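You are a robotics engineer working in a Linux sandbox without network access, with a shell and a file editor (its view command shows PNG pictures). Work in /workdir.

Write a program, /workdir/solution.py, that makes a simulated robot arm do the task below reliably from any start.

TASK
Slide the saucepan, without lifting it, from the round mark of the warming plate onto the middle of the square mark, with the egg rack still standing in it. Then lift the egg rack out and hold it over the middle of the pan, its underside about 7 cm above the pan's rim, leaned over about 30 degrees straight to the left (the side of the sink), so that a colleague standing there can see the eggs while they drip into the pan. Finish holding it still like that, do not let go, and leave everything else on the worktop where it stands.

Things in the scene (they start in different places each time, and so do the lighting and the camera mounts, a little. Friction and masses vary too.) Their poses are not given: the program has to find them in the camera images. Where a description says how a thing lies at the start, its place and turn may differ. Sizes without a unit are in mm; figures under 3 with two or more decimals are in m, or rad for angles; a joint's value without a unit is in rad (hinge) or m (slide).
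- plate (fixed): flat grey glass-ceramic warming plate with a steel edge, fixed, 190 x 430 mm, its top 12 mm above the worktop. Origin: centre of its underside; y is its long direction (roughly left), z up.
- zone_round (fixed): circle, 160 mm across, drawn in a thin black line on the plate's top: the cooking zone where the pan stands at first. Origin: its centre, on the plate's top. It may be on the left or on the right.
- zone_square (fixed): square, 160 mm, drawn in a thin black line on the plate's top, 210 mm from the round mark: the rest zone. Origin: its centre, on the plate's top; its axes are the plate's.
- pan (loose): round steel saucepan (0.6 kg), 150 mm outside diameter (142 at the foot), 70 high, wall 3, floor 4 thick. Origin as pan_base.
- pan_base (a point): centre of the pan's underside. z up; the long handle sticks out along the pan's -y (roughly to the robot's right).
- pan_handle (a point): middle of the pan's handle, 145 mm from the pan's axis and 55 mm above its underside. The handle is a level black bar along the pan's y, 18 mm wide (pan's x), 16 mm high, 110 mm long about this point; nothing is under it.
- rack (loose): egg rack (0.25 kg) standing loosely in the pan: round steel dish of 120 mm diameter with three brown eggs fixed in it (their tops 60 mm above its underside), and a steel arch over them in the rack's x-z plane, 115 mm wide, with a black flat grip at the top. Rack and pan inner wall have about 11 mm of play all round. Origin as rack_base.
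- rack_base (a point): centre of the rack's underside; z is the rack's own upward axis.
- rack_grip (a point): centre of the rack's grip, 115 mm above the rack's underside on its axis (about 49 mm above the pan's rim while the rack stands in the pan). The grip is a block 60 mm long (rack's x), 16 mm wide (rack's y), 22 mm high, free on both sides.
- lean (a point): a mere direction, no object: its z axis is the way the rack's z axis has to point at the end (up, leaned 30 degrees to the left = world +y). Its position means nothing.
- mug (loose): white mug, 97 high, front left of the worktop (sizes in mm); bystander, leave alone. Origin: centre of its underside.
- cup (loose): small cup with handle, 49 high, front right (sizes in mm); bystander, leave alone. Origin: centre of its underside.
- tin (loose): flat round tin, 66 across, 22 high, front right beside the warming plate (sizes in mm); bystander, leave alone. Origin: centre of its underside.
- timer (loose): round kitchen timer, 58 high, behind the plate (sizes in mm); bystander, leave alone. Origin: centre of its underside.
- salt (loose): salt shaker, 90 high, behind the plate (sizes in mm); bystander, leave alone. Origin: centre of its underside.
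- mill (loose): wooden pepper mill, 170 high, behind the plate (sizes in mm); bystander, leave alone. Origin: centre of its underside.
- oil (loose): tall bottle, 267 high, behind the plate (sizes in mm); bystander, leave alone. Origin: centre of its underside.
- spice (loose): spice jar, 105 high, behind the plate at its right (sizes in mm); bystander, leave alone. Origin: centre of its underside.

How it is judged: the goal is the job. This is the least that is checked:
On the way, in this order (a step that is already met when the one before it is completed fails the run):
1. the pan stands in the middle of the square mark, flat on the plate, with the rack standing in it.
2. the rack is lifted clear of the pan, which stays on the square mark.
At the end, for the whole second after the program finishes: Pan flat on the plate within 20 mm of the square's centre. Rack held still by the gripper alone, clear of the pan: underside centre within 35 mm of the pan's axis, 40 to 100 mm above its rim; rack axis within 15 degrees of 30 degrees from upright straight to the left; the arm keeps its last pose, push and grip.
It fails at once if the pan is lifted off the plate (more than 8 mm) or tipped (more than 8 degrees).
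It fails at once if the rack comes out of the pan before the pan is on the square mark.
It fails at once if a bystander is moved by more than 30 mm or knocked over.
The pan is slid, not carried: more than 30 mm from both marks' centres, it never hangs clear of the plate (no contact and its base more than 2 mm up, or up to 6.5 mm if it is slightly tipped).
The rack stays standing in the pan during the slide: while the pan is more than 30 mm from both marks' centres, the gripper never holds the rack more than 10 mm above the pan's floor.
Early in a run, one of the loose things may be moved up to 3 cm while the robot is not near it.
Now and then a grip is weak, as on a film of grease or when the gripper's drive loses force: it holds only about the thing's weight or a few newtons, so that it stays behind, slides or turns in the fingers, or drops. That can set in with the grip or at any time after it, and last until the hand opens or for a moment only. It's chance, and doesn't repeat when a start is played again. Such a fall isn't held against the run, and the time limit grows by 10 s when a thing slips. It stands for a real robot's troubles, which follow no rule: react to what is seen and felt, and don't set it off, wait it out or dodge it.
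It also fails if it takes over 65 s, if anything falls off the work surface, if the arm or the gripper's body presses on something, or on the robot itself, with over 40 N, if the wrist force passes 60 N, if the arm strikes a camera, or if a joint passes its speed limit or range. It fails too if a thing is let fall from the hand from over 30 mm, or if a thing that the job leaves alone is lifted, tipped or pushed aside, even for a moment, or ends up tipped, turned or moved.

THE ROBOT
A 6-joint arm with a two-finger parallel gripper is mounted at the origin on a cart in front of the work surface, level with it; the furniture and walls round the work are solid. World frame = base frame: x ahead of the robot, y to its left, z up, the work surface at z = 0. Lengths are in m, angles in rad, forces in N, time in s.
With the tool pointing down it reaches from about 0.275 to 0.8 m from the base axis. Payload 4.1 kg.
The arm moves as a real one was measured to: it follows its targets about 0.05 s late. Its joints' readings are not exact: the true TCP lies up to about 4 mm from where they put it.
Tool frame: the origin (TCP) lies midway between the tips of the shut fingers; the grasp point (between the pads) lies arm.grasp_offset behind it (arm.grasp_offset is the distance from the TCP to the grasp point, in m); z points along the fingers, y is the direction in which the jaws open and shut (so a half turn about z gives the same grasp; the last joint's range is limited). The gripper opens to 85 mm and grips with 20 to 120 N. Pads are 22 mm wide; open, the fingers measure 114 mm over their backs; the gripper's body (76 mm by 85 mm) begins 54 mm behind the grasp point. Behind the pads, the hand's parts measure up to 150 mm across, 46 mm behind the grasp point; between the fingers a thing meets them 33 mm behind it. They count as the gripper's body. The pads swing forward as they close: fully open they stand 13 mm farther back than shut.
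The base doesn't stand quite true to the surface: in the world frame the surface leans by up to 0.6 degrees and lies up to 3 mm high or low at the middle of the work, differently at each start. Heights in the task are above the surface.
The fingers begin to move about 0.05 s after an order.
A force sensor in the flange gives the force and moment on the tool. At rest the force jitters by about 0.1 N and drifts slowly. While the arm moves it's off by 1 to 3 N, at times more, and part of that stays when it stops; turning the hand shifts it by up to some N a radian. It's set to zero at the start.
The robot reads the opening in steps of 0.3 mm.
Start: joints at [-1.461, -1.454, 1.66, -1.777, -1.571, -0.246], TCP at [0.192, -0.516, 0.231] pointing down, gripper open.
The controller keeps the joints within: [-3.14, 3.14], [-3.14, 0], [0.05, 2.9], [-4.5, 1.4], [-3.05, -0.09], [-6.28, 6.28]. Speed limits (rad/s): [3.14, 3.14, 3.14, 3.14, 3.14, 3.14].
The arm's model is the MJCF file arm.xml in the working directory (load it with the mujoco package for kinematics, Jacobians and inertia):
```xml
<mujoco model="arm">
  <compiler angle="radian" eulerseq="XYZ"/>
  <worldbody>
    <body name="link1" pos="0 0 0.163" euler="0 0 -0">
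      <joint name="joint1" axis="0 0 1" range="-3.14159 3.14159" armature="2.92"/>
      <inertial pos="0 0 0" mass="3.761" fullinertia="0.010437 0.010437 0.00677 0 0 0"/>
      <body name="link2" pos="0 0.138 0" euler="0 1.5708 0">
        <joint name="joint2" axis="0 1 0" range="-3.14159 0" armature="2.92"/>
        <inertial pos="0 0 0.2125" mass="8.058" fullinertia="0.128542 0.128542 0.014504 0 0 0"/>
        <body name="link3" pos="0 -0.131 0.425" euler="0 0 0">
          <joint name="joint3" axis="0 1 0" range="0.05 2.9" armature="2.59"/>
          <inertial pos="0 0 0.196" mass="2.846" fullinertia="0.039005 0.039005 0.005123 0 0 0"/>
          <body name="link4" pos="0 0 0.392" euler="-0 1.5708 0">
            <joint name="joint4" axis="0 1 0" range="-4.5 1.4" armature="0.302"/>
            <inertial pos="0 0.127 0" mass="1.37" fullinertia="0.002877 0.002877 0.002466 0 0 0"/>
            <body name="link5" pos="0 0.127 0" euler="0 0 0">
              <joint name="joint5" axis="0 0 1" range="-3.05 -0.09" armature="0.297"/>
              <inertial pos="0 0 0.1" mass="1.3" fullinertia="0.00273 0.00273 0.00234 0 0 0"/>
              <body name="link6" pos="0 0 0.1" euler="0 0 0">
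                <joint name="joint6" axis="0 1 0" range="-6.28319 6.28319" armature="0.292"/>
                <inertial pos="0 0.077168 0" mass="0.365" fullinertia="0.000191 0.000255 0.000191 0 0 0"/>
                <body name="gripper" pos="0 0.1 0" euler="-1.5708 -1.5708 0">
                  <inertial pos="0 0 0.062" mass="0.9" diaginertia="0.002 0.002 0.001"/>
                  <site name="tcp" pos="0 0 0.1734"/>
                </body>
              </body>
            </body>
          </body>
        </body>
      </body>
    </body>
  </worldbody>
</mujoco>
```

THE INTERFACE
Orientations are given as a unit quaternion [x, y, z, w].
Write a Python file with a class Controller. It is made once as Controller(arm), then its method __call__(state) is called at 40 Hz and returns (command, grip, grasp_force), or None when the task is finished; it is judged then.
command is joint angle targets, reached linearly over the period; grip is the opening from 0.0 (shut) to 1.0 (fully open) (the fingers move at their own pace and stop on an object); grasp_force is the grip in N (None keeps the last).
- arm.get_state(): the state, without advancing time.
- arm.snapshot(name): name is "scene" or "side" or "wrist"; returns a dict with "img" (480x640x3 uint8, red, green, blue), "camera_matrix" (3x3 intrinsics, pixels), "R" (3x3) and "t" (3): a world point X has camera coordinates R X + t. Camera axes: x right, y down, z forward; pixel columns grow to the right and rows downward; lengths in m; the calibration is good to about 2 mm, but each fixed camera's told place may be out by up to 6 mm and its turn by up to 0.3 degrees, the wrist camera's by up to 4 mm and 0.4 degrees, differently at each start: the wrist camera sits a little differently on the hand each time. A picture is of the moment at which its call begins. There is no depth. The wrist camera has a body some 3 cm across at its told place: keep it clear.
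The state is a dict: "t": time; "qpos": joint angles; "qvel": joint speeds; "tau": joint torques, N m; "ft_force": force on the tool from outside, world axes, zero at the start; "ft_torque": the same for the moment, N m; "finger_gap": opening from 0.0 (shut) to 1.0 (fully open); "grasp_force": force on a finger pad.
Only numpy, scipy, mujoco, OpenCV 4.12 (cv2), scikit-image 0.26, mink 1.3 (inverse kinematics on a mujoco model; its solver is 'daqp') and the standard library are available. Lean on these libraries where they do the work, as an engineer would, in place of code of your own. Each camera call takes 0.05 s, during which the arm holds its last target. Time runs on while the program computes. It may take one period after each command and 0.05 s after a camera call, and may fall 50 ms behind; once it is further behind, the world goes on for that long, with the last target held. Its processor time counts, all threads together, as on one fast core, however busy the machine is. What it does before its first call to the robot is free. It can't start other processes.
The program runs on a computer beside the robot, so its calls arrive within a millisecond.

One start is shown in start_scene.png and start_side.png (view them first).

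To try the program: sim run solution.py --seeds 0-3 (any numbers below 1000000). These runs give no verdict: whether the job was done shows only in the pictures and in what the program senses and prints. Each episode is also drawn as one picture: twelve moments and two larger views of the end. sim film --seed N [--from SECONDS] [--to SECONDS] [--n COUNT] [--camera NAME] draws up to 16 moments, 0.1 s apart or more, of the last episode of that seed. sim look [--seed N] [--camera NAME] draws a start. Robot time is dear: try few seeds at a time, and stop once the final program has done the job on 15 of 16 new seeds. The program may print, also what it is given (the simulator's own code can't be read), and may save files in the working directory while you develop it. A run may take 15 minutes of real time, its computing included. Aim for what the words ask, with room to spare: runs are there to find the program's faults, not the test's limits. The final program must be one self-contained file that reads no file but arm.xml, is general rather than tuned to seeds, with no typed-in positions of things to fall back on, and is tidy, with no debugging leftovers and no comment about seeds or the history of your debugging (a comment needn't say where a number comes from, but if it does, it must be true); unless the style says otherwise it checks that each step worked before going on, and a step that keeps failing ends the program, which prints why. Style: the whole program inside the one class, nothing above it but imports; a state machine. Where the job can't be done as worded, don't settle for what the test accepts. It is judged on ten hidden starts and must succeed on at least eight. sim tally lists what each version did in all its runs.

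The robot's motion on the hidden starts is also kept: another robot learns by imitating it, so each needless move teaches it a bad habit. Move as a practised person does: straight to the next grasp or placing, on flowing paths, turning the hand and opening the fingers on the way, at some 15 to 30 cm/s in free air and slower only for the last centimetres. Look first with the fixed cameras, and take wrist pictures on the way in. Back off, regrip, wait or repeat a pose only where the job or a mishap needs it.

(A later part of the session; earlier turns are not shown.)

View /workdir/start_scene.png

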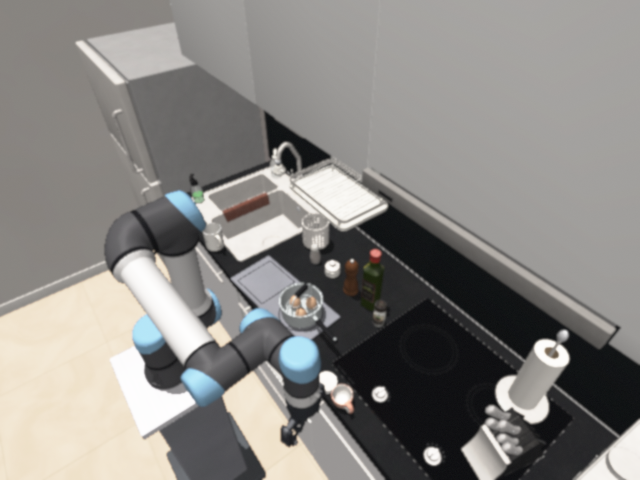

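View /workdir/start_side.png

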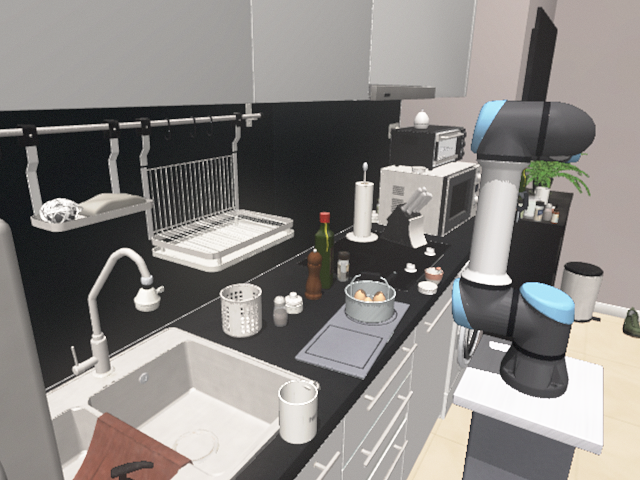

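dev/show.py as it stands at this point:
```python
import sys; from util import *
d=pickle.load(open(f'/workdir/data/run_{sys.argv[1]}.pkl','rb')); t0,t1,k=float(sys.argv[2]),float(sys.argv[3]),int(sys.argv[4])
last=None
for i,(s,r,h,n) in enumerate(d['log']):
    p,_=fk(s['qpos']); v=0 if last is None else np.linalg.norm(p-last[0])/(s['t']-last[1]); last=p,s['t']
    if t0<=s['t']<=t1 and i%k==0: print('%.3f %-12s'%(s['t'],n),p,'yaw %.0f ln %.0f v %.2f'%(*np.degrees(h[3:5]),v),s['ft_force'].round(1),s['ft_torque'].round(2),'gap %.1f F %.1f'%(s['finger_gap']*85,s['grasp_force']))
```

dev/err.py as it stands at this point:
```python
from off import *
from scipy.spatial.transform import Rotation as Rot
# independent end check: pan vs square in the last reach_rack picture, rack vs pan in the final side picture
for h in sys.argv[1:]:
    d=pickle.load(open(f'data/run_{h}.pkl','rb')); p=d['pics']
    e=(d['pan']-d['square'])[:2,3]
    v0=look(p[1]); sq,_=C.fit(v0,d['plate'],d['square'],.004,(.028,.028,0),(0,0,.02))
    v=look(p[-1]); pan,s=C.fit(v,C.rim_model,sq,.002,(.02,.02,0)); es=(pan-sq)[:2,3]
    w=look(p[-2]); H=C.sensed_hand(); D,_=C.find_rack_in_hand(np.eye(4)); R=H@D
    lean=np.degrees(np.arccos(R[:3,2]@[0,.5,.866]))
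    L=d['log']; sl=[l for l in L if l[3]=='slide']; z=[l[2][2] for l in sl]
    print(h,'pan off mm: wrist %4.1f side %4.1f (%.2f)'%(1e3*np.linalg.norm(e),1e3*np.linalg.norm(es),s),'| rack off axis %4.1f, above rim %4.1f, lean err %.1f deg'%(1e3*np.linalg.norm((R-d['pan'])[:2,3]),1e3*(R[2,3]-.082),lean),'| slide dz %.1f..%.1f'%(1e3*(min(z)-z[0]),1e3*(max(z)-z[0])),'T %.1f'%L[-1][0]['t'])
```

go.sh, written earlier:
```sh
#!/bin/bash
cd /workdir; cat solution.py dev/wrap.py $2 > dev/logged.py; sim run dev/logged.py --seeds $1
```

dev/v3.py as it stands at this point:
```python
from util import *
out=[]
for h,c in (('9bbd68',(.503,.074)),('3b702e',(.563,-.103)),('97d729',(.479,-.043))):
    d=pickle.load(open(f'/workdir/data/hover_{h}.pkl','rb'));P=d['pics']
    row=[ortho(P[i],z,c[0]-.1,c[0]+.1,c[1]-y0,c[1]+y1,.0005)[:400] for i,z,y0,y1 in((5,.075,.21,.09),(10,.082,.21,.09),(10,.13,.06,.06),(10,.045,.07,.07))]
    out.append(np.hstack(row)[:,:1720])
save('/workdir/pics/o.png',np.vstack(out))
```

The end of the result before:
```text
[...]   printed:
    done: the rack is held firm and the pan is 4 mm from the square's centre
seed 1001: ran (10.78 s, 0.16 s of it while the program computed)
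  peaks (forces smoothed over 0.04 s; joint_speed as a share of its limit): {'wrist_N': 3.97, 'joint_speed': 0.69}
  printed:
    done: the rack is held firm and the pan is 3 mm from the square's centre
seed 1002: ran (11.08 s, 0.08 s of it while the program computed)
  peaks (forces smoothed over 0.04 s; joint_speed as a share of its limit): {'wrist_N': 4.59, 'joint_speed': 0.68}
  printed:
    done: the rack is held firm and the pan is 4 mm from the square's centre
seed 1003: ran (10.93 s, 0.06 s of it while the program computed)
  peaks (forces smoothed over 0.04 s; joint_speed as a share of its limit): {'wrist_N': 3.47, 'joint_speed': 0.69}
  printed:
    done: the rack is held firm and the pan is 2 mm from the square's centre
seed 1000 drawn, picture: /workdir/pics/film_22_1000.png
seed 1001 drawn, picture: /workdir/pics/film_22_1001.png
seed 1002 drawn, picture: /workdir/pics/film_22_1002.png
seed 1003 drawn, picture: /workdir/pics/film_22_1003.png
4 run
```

```bash
cd /workdir; cat > dev/ends.py <<'E'
import cv2,glob,sys,numpy as np
ims=[]
for s in sys.argv[1:]:
    f=sorted(glob.glob(f'/workdir/pics/film_*_{s}.png'))[-1]; im=cv2.imread(f)[675:]
    w=cv2.resize(im[:,:600],(480,360),interpolation=cv2.INTER_AREA); sd=cv2.resize(im[200:380,780:1020+30],(480,360),interpolation=cv2.INTER_CUBIC)
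    t=cv2.convertScaleAbs(np.hstack([w,sd]),alpha=1.35); cv2.putText(t,s,(490,30),0,1,(0,255,255),2); ims.append(t)
cv2.imwrite('/workdir/pics/ends.png',np.vstack([np.hstack(ims[i:i+2]) for i in range(0,len(ims),2)]))
E
sim run solution.py --seeds 1004-1007 | grep -v drawn; python dev/ends.py $(seq 1000 1007)
```

View /workdir/pics/ends.png

```text
seed 1004: ran (11.03 s, 0.08 s of it while the program computed)
  peaks (forces smoothed over 0.04 s; joint_speed as a share of its limit): {'wrist_N': 4.13, 'joint_speed': 0.7}
  printed:
    done: the rack is held firm and the pan is 4 mm from the square's centre
seed 1005: ran (10.99 s, 0.07 s of it while the program computed)
  peaks (forces smoothed over 0.04 s; joint_speed as a share of its limit): {'wrist_N': 3.28, 'joint_speed': 0.71}
  printed:
    done: the rack is held firm and the pan is 4 mm from the square's centre
seed 1006: ran (11.24 s, 0.12 s of it while the program computed)
  peaks (forces smoothed over 0.04 s; joint_speed as a share of its limit): {'wrist_N': 4.21, 'joint_speed': 0.71}
  printed:
    done: the rack is held firm and the pan is 4 mm from the square's centre
seed 1007: ran (13.55 s, 0.1 s of it while the program computed)
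  peaks (forces smoothed over 0.04 s; joint_speed as a share of its limit): {'wrist_N': 3.88, 'joint_speed': 0.7}
  printed:
    4.8 s: the handle slipped; the pan is 183 mm from the square's centre
    6.1 s: the handle slipped; the pan is 165 mm from the square's centre
    done: the rack is held firm and the pan is 5 mm from the square's centre
4 run
```

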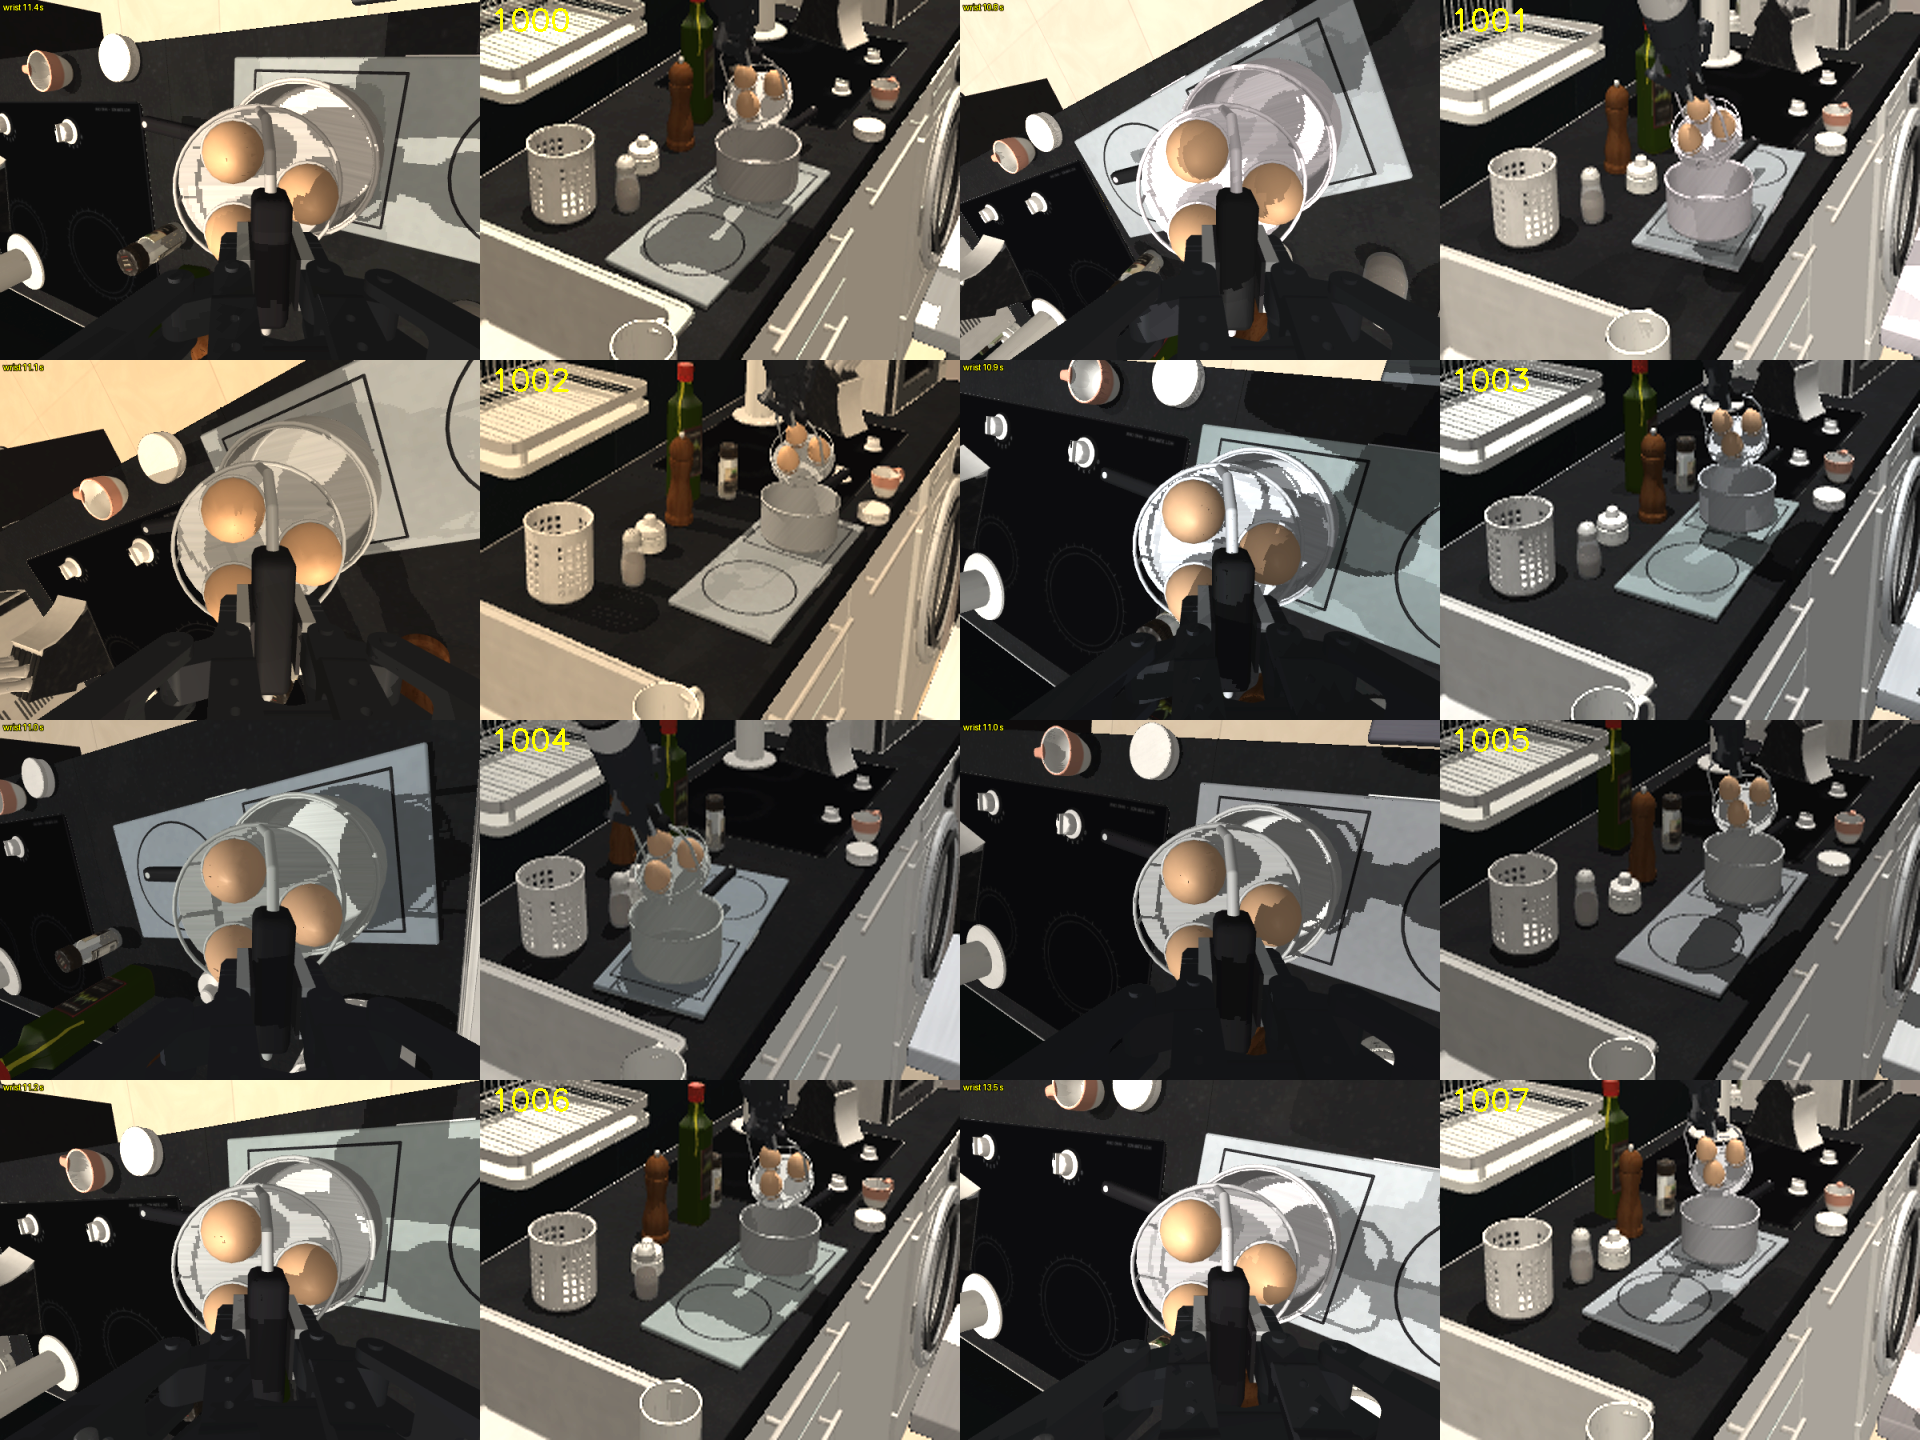

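```bash
cd /workdir; sim film --seed 1007 --from 3.7 --to 6.7 --n 16 --camera wrist
```

```text
picture: /workdir/pics/part_1_1007.png
```

View /workdir/pics/part_1_1007.png

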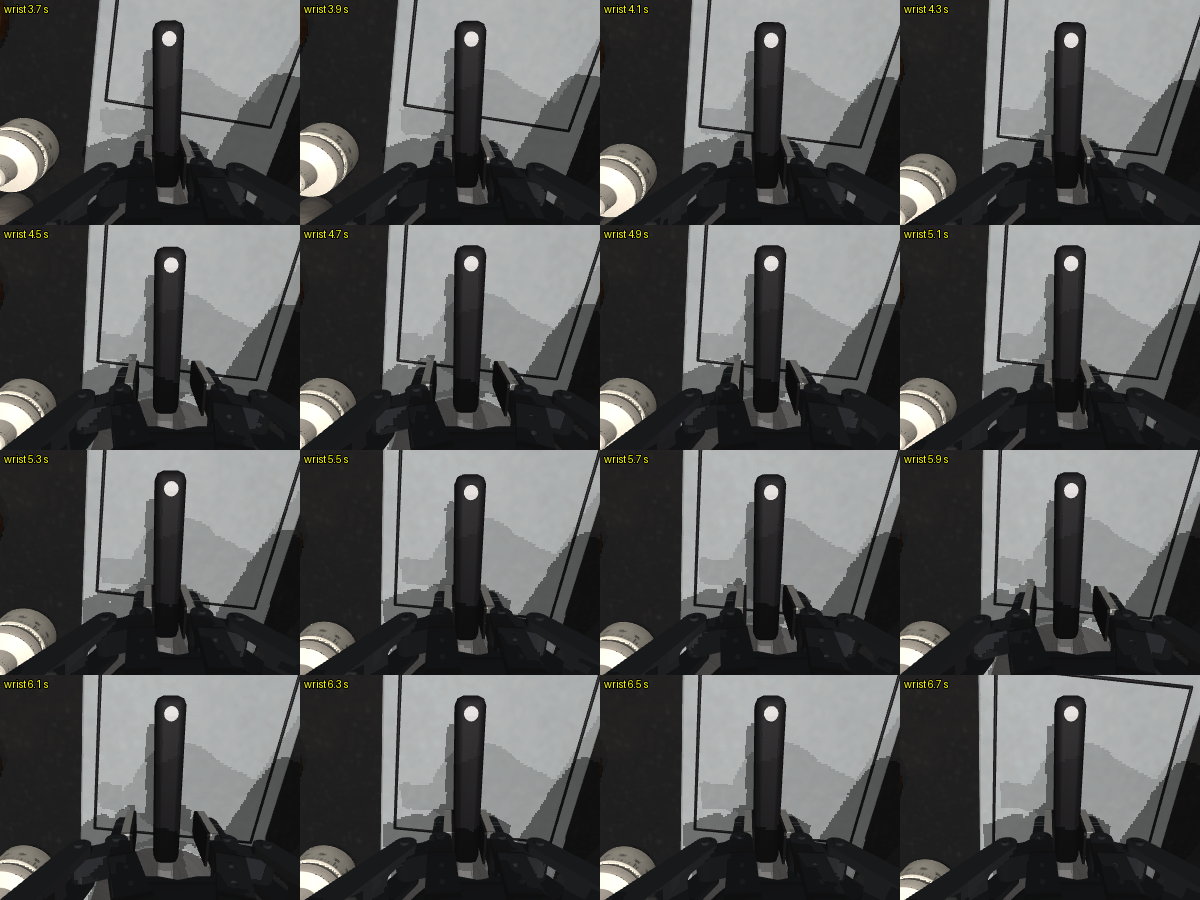

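```bash
cd /workdir; dev/go.sh 1007 | tee /tmp/o.txt; h=$(grep -o '^ *[0-9a-f]\{6\} {' /tmp/o.txt | tr -d ' {'); python dev/show.py $h 3.5 5.0 2 | cut -c1-140; OMP_NUM_THREADS=1 python dev/err.py $h
```

```text
seed 1007: ran (11.2 s)
  peaks (forces smoothed over 0.04 s; joint_speed as a share of its limit): {'wrist_N': 3.85, 'joint_speed': 0.7}
  printed:
    done: the rack is held firm and the pan is 4 mm from the square's centre
    cd9ab9 {'survey': 1, 'reach_handle': 1, 'grip_handle': 1, 'slide': 1, 'reach_rack': 1, 'grip_rack': 1, 'lift': 1} end state lift
seed 1007 drawn, picture: /workdir/pics/film_27_1007.png
1 run
3.500 grip_handle  [ 0.5554 -0.0477  0.0512] yaw 97 ln 0 v 0.00 [-3.4  0.8  4. ] [-0.04  1.09  0.08] gap 22.4 F 2.9
3.550 slide        [ 0.5555 -0.0477  0.0513] yaw 97 ln 0 v 0.00 [-4.8  1.2  6.3] [0.12 1.03 0.39] gap 17.2 F 43.9
3.600 slide        [ 0.5556 -0.0477  0.0514] yaw 97 ln 0 v 0.00 [ 1.2  0.6 -0.6] [ 0.04 -0.39 -0.17] gap 17.0 F 43.6
3.650 slide        [ 0.5556 -0.0479  0.0514] yaw 97 ln 0 v 0.00 [1.  2.2 1.2] [ 0.36 -0.34 -0.11] gap 17.0 F 43.9
3.700 slide        [ 0.5555 -0.0483  0.0514] yaw 96 ln 0 v 0.01 [0.8 2.7 2.3] [ 0.57 -0.23 -0.04] gap 17.0 F 44.2
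3.750 slide        [ 0.5552 -0.0495  0.0514] yaw 96 ln 0 v 0.03 [0.2 3.2 2. ] [ 0.65 -0.15 -0.01] gap 17.0 F 44.4
3.800 slide        [ 0.5548 -0.0517  0.0514] yaw 96 ln 0 v 0.05 [0.1 4.3 2. ] [ 0.68 -0.16 -0.01] gap 17.0 F 44.4
3.850 slide        [ 0.5542 -0.055   0.0514] yaw 96 ln 0 v 0.07 [0.  3.9 2. ] [ 0.7  -0.16 -0.02] gap 17.0 F 44.4
3.900 slide        [ 0.5533 -0.0594  0.0514] yaw 95 ln 0 v 0.10 [-0.   4.5  2. ] [ 0.72 -0.13 -0.01] gap 17.0 F 44.4
3.950 slide        [ 0.5523 -0.065   0.0514] yaw 95 ln 0 v 0.12 [0.2 4.  2.1] [ 0.7  -0.15 -0.01] gap 17.0 F 44.4
4.000 slide        [ 0.551  -0.0716  0.0514] yaw 94 ln 0 v 0.14 [-0.1  4.2  3. ] [ 0.67 -0.14 -0.  ] gap 17.0 F 44.5
4.050 slide        [ 0.5496 -0.0789  0.0514] yaw 94 ln 0 v 0.15 [0.1 3.  2.9] [ 0.64 -0.14 -0.01] gap 17.0 F 44.5
4.100 slide        [ 0.5481 -0.0869  0.0514] yaw 93 ln 0 v 0.16 [0.  3.5 2.6] [ 0.58 -0.12  0.01] gap 17.0 F 44.5
4.150 slide        [ 0.5466 -0.0951  0.0515] yaw 93 ln 0 v 0.17 [-0.3  2.9  1.8] [ 0.56 -0.11  0.01] gap 17.0 F 44.6
4.200 slide        [ 0.545  -0.1033  0.0515] yaw 92 ln 0 v 0.17 [-0.4  3.6  3.6] [ 0.57 -0.12  0.03] gap 17.0 F 44.6
4.250 slide        [ 0.5434 -0.1116  0.0515] yaw 92 ln 0 v 0.17 [0.6 3.4 3.2] [ 0.56 -0.12  0.04] gap 17.0 F 44.6
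4.300 slide        [ 0.5418 -0.1198  0.0515] yaw 91 ln 0 v 0.17 [0.5 3.4 4. ] [ 0.55 -0.14  0.03] gap 17.0 F 44.6
4.350 slide        [ 0.5403 -0.128   0.0515] yaw 91 ln 0 v 0.17 [0.3 2.5 2.9] [ 0.54 -0.11  0.02] gap 17.0 F 44.6
4.400 slide        [ 0.5387 -0.1362  0.0515] yaw 90 ln 0 v 0.17 [-0.4  3.9  2.7] [ 0.55 -0.13  0.04] gap 17.0 F 44.6
4.450 slide        [ 0.5371 -0.1444  0.0516] yaw 90 ln 0 v 0.17 [-0.4  2.9  2.5] [ 0.53 -0.13  0.  ] gap 17.0 F 44.6
4.500 slide        [ 0.5355 -0.1526  0.0516] yaw 89 ln 0 v 0.17 [0.4 3.8 2.4] [ 0.56 -0.1   0.04] gap 17.0 F 44.6
4.550 slide        [ 0.534  -0.1608  0.0516] yaw 89 ln 0 v 0.17 [-0.1  4.   2.4] [ 0.57 -0.1   0.05] gap 17.0 F 44.6
4.600 slide        [ 0.5324 -0.169   0.0516] yaw 88 ln 0 v 0.17 [-0.7  3.4  3.3] [ 0.57 -0.1   0.02] gap 17.0 F 44.6
4.650 slide        [ 0.5308 -0.1772  0.0516] yaw 88 ln 0 v 0.17 [-0.2  3.2  2.9] [ 0.58 -0.11  0.02] gap 17.0 F 44.6
4.700 slide        [ 0.5293 -0.1854  0.0517] yaw 87 ln 0 v 0.17 [-0.7  2.8  3.7] [ 0.57 -0.13  0.02] gap 17.0 F 44.7
4.750 slide        [ 0.5277 -0.1936  0.0517] yaw 86 ln 0 v 0.17 [-0.   2.8  3. ] [ 0.56 -0.13  0.03] gap 17.0 F 44.6
4.800 slide        [ 0.5261 -0.2018  0.0517] yaw 86 ln 0 v 0.17 [0.3 3.2 3.6] [ 0.57 -0.12  0.03] gap 17.0 F 44.6
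4.850 slide        [ 0.5245 -0.21    0.0517] yaw 85 ln 0 v 0.17 [-0.1  3.8  3.6] [ 0.58 -0.12  0.05] gap 17.0 F 44.6
4.900 slide        [ 0.523  -0.2181  0.0518] yaw 85 ln 0 v 0.17 [-0.   4.   2.9] [ 0.56 -0.14  0.03] gap 17.0 F 44.6
4.950 slide        [ 0.5214 -0.2263  0.0518] yaw 84 ln 0 v 0.16 [-0.1  3.5  2.9] [ 0.51 -0.12  0.04] gap 17.0 F 44.7
5.000 slide        [ 0.5199 -0.234   0.0518] yaw 84 ln 0 v 0.16 [-0.4  3.1  3.4] [ 0.48 -0.11  0.04] gap 17.0 F 44.7
cd9ab9 pan off mm: wrist  4.3 side  5.4 (0.32) | rack off axis  3.6, above rim 68.9, lean err 2.3 deg | slide dz -0.1..0.4 T 9.8
```

```bash
cd /workdir; sim run solution.py --seeds 1008-1011 | grep -v drawn; sim run solution.py --seeds 1012-1015 | grep -v drawn; python dev/ends.py $(seq 1008 1015)
```

View /workdir/pics/ends.png

```text
seed 1008: ran (11.24 s, 0.07 s of it while the program computed)
  peaks (forces smoothed over 0.04 s; joint_speed as a share of its limit): {'wrist_N': 4.43, 'joint_speed': 0.72}
  printed:
    done: the rack is held firm and the pan is 5 mm from the square's centre
seed 1009: ran (11.46 s, 0.11 s of it while the program computed)
  peaks (forces smoothed over 0.04 s; joint_speed as a share of its limit): {'wrist_N': 4.32, 'joint_speed': 0.7}
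  printed:
    done: the rack is held firm and the pan is 5 mm from the square's centre
seed 1010: ran (11.02 s, 0.15 s of it while the program computed)
  peaks (forces smoothed over 0.04 s; joint_speed as a share of its limit): {'wrist_N': 3.67, 'joint_speed': 0.7}
  printed:
    done: the rack is held firm and the pan is 3 mm from the square's centre
seed 1011: ran (11.22 s, 0.12 s of it while the program computed)
  peaks (forces smoothed over 0.04 s; joint_speed as a share of its limit): {'wrist_N': 3.67, 'joint_speed': 0.7}
  printed:
    done: the rack is held firm and the pan is 3 mm from the square's centre
4 run
seed 1012: ran (11.55 s, 0.1 s of it while the program computed)
  peaks (forces smoothed over 0.04 s; joint_speed as a share of its limit): {'wrist_N': 5.07, 'joint_speed': 0.68}
  printed:
    done: the rack is held firm and the pan is 4 mm from the square's centre
seed 1013: ran (11.34 s, 0.12 s of it while the program computed)
  peaks (forces smoothed over 0.04 s; joint_speed as a share of its limit): {'wrist_N': 4.01, 'joint_speed': 0.69}
  printed:
    done: the rack is held firm and the pan is 2 mm from the square's centre
seed 1014: ran (11.05 s)
  peaks (forces smoothed over 0.04 s; joint_speed as a share of its limit): {'wrist_N': 4.56, 'joint_speed': 0.68}
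  printed:
    done: the rack is held firm and the pan is 3 mm from the square's centre
seed 1015: ran (11.18 s, 0.08 s of it while the program computed)
  peaks (forces smoothed over 0.04 s; joint_speed as a share of its limit): {'wrist_N': 4.12, 'joint_speed': 0.72}
  printed:
    done: the rack is held firm and the pan is 1 mm from the square's centre
4 run
```

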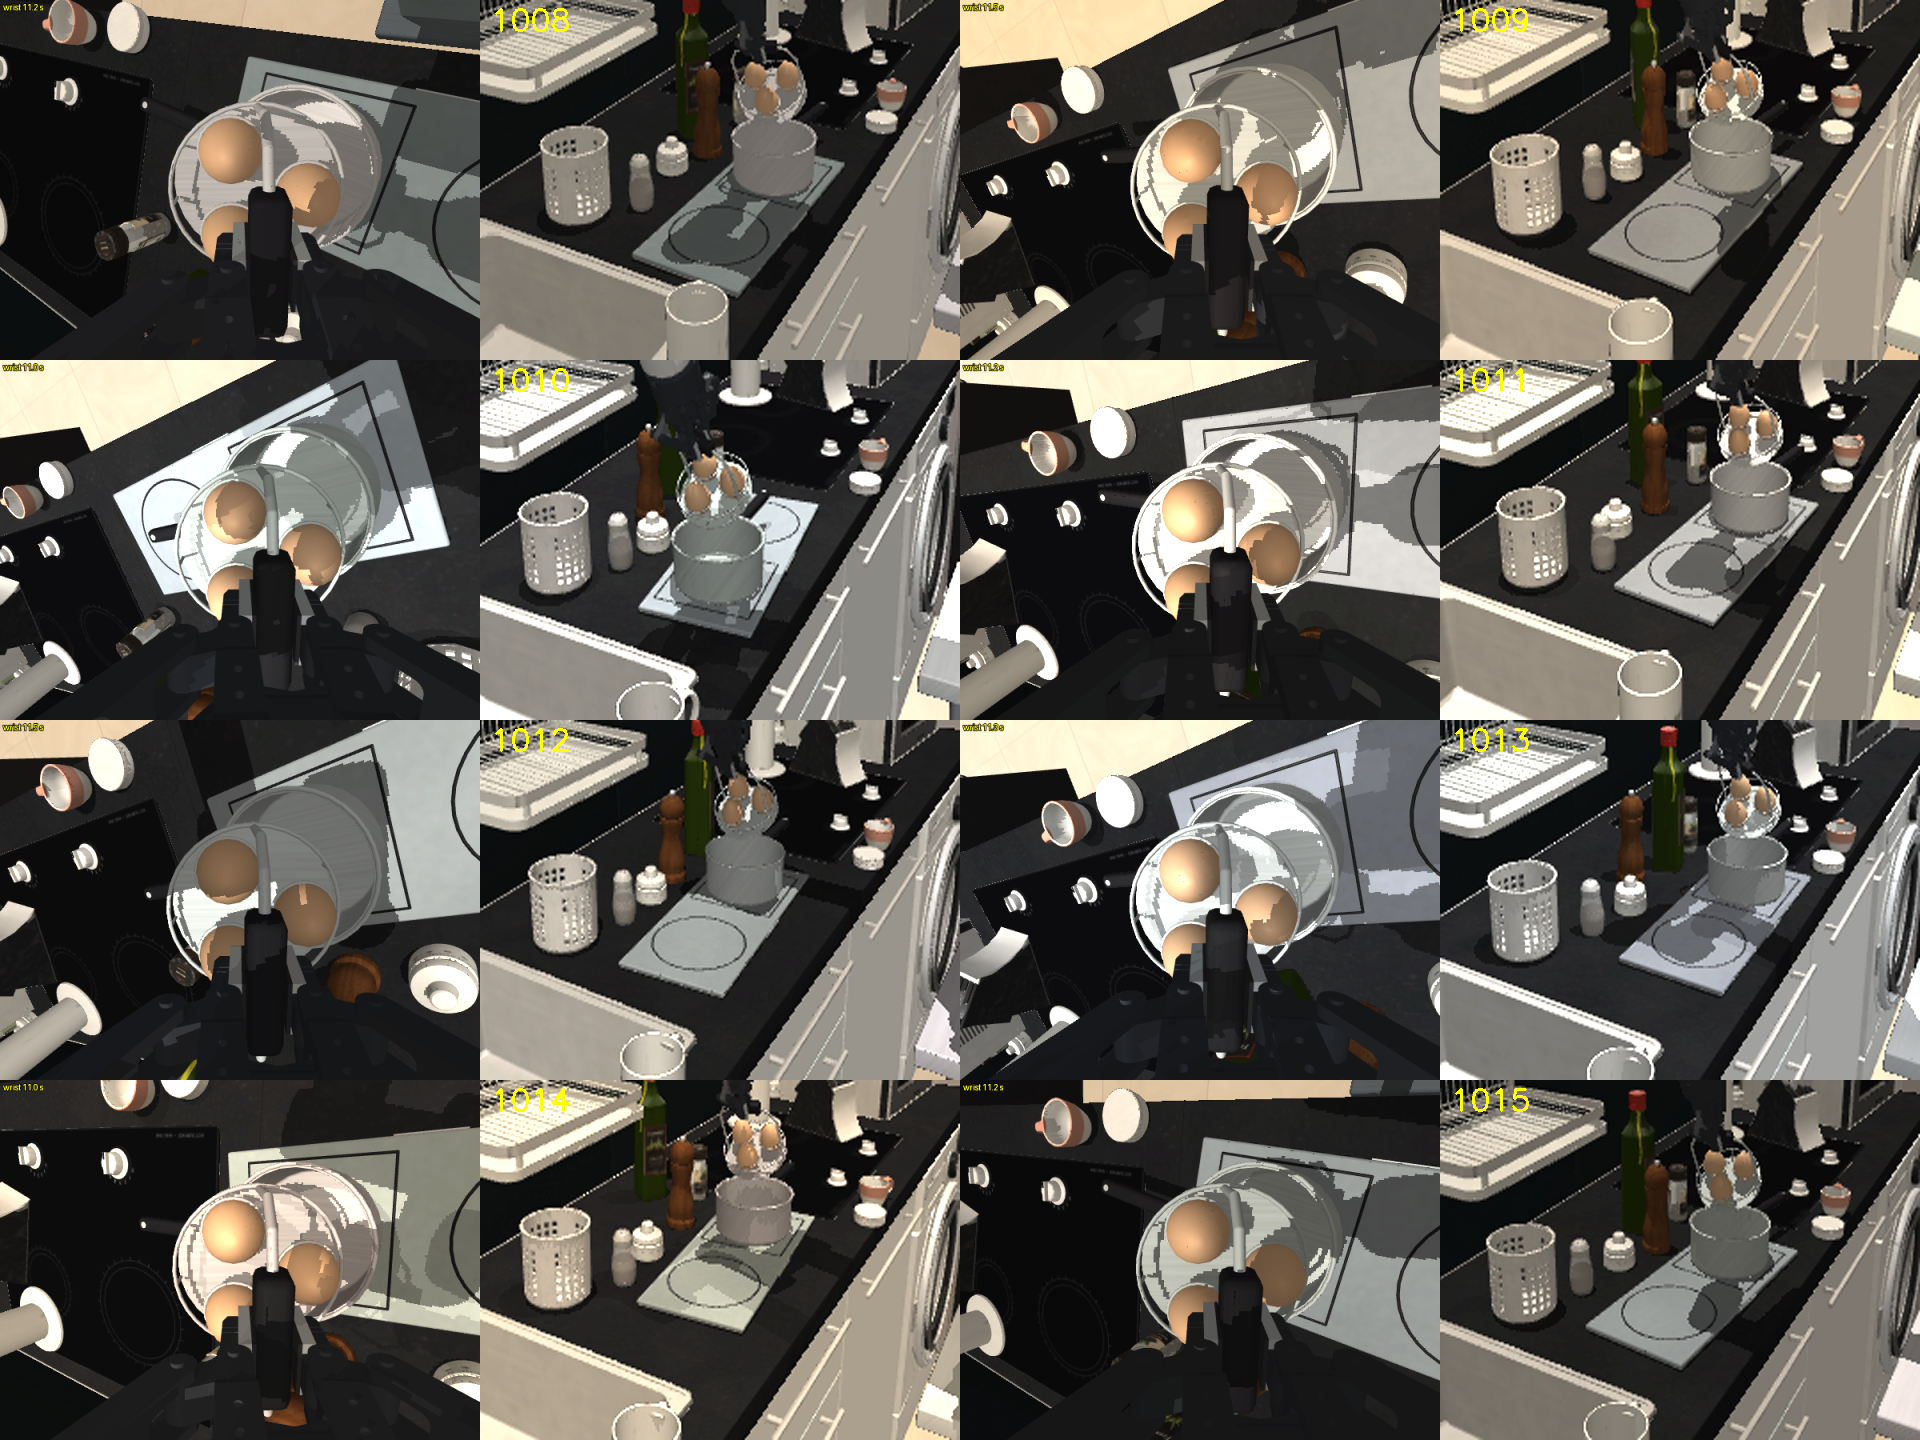

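```bash
cd /workdir; sim tally; for s in $(seq 1000 1015); do p=$(sim film --seed $s --from 1.2 --n 2 --camera side | awk '{print $2}'); mv $p data/pair_$s.png; done; python - <<'E'
import cv2,numpy as np
T=[]
for s in range(1000,1016):
    im=cv2.imread(f'/workdir/data/pair_{s}.png'); 
    if s==1000: print(im.shape)
    h=im.shape[0]; w=h*4//3; a,b=im[:,:w],im[:,w:2*w]
    g=[cv2.cvtColor(x,cv2.COLOR_BGR2GRAY) for x in(a,b)]
    o=cv2.convertScaleAbs(np.dstack([g[0],g[0],g[1]]),alpha=1.5)[int(.42*h):int(.93*h),int(.3*w):int(.75*w)]
    o=cv2.resize(o,(480,408),interpolation=cv2.INTER_CUBIC); cv2.putText(o,str(s),(5,25),0,.8,(0,255,255),2); T.append(o)
cv2.imwrite('/workdir/pics/o.png',np.vstack([np.hstack(T[i:i+4]) for i in range(0,16,4)]))
E
head -12 solution.py; grep -n -i "seed\|debug\|pickle" solution.py; wc -l solution.py
```

View /workdir/pics/o.png

```text
version 1, dev/cap0.py: 4 runs, on seeds 0-3; peak wrist force 0 N, highest fall 0 mm, largest shift of a thing to be left alone 1 mm
version 2, dev/cap1.py: 3 runs, on seeds 0-1,15; peak wrist force 6 N, highest fall 0 mm, largest shift of a thing to be left alone 1 mm
version 3, dev/logged.py: 2 runs, on seeds 0-1; peak wrist force 4 N, highest fall 0 mm, largest shift of a thing to be left alone 1 mm
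version 4, dev/logged.py: 5 runs, on seeds 2-5,15; peak wrist force 5 N, highest fall 1 mm, largest shift of a thing to be left alone 1 mm
version 5, dev/logged.py: 1 runs, on seeds 48; peak wrist force 5 N, highest fall 83 mm, largest shift of a thing to be left alone 1 mm
version 6, dev/logged.py: 1 runs, on seeds 78; peak wrist force 6 N, highest fall 0 mm, largest shift of a thing to be left alone 1 mm
version 7, dev/logged.py: 1 runs, on seeds 6; peak wrist force 5 N, highest fall 55 mm, largest shift of a thing to be left alone 0 mm
version 8, dev/logged.py: 1 runs, on seeds 7; peak wrist force 6 N, highest fall 5 mm, largest shift of a thing to be left alone 0 mm
version 9, solution.py as it stands: 16 runs, on seeds 1000-1015; peak wrist force 6 N, highest fall 0 mm, largest shift of a thing to be left alone 1 mm
version 10, dev/logged.py: 1 runs, on seeds 1007; peak wrist force 4 N, highest fall 0 mm, largest shift of a thing to be left alone 0 mm
(450, 1200, 3)
import itertools

import cv2
import mink
import mujoco
import numpy as np
from scipy.signal.windows import tukey
from scipy.spatial.transform import Rotation


class Controller:
    """Slides the saucepan onto the square mark, then holds its egg rack leaned over it.
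737 solution.py
```

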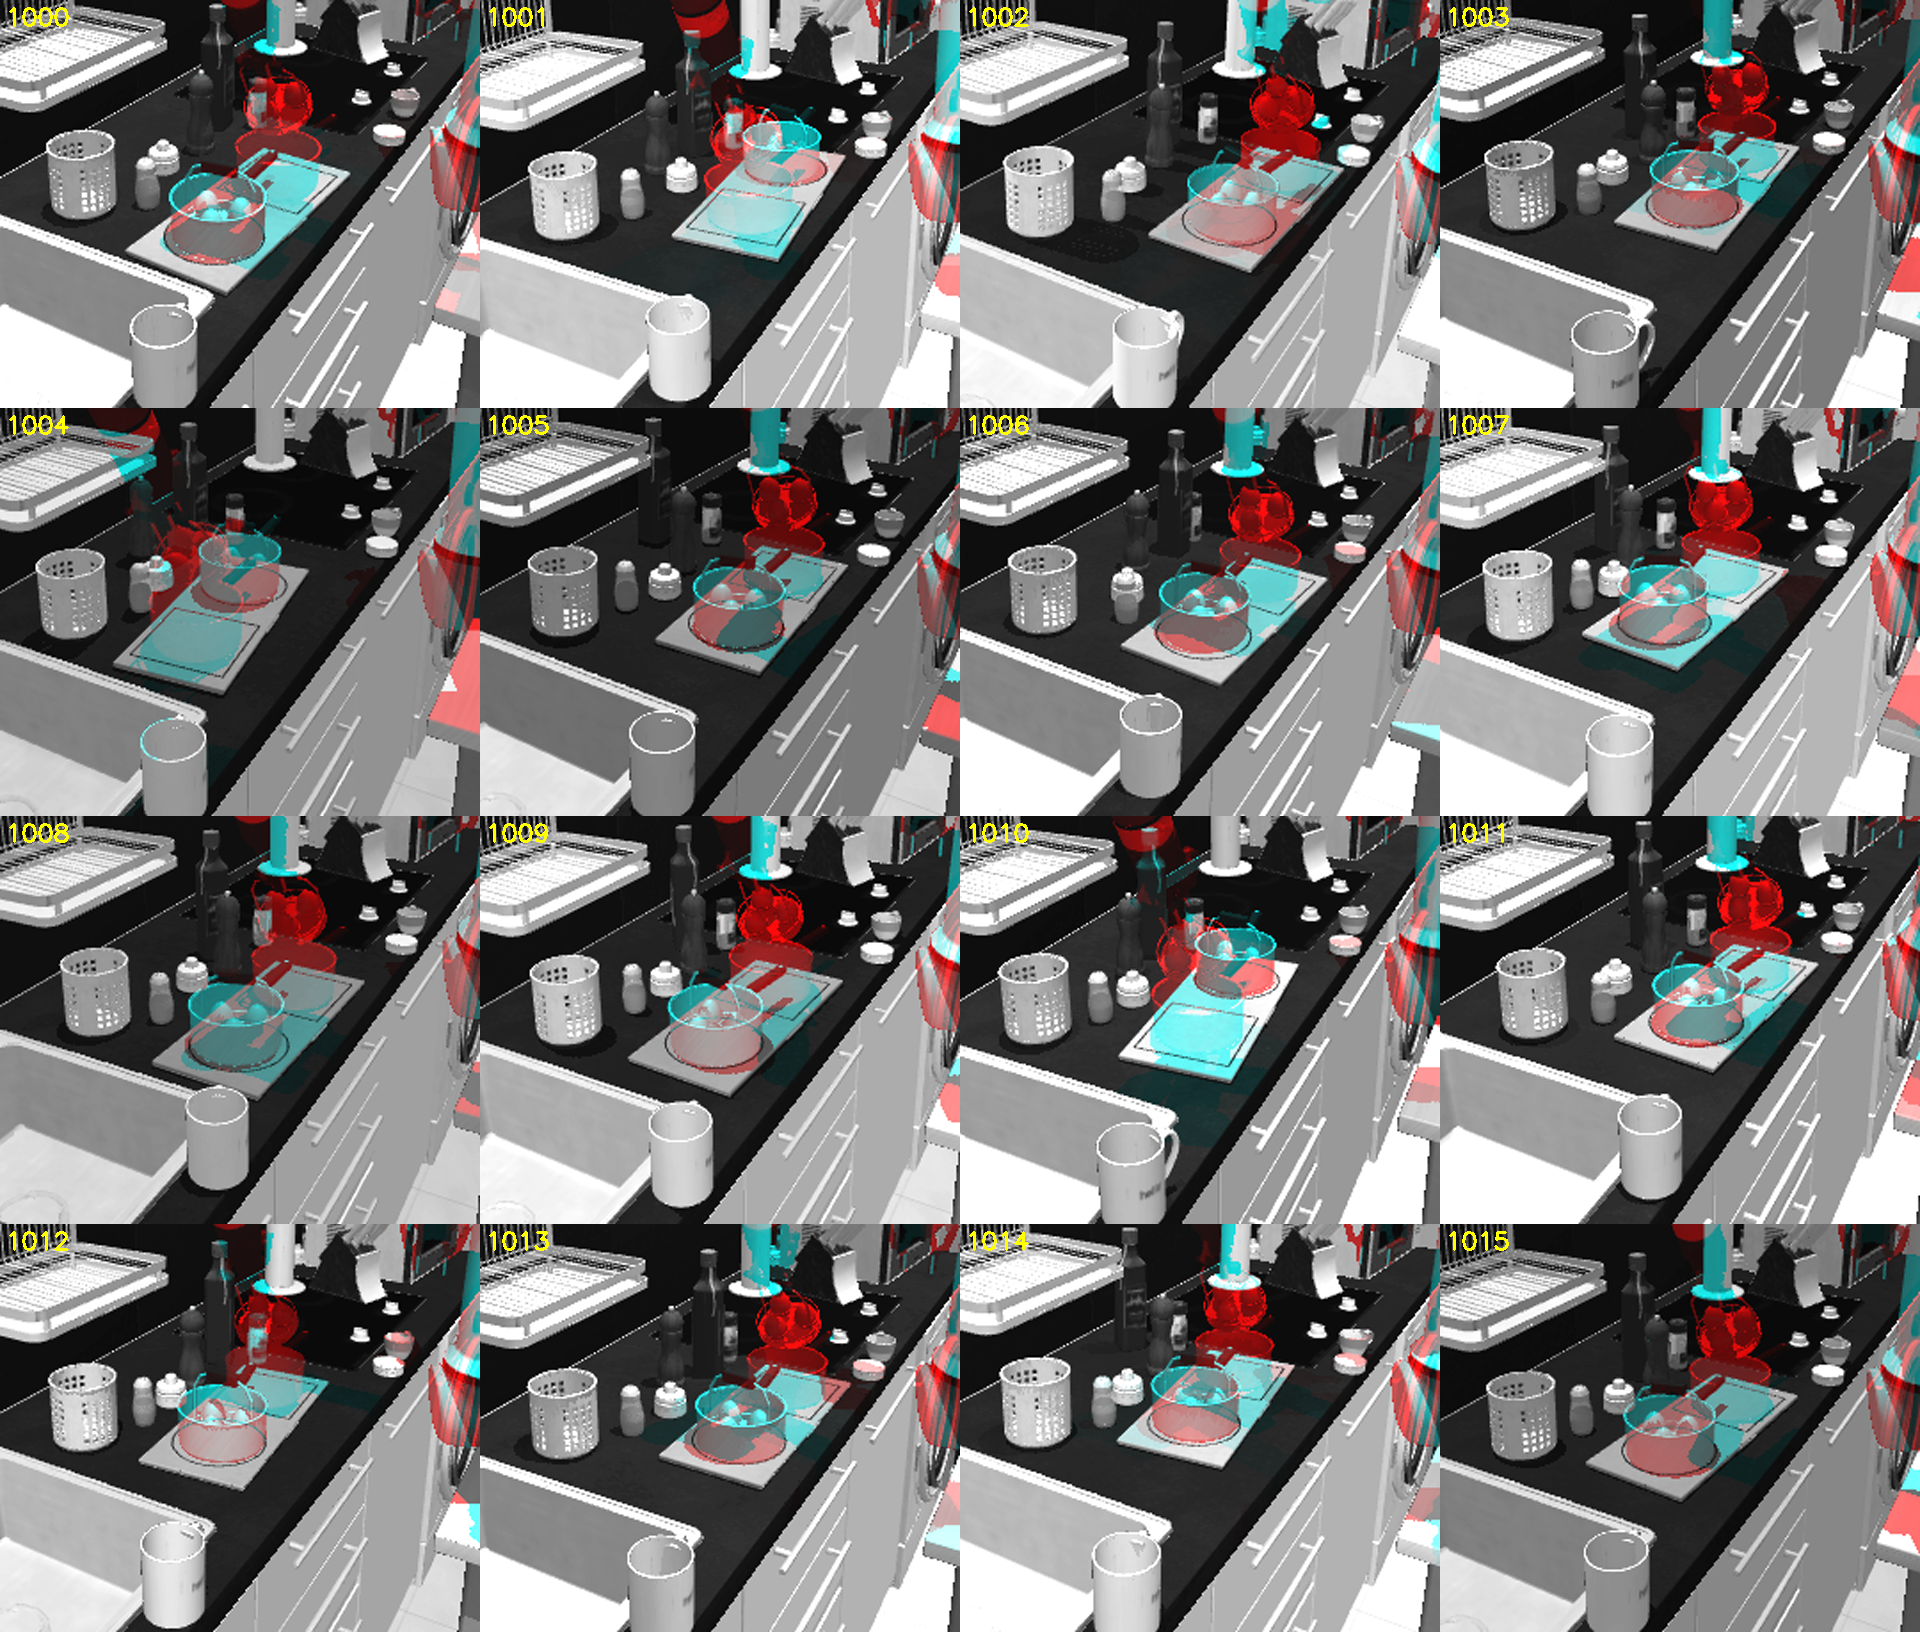

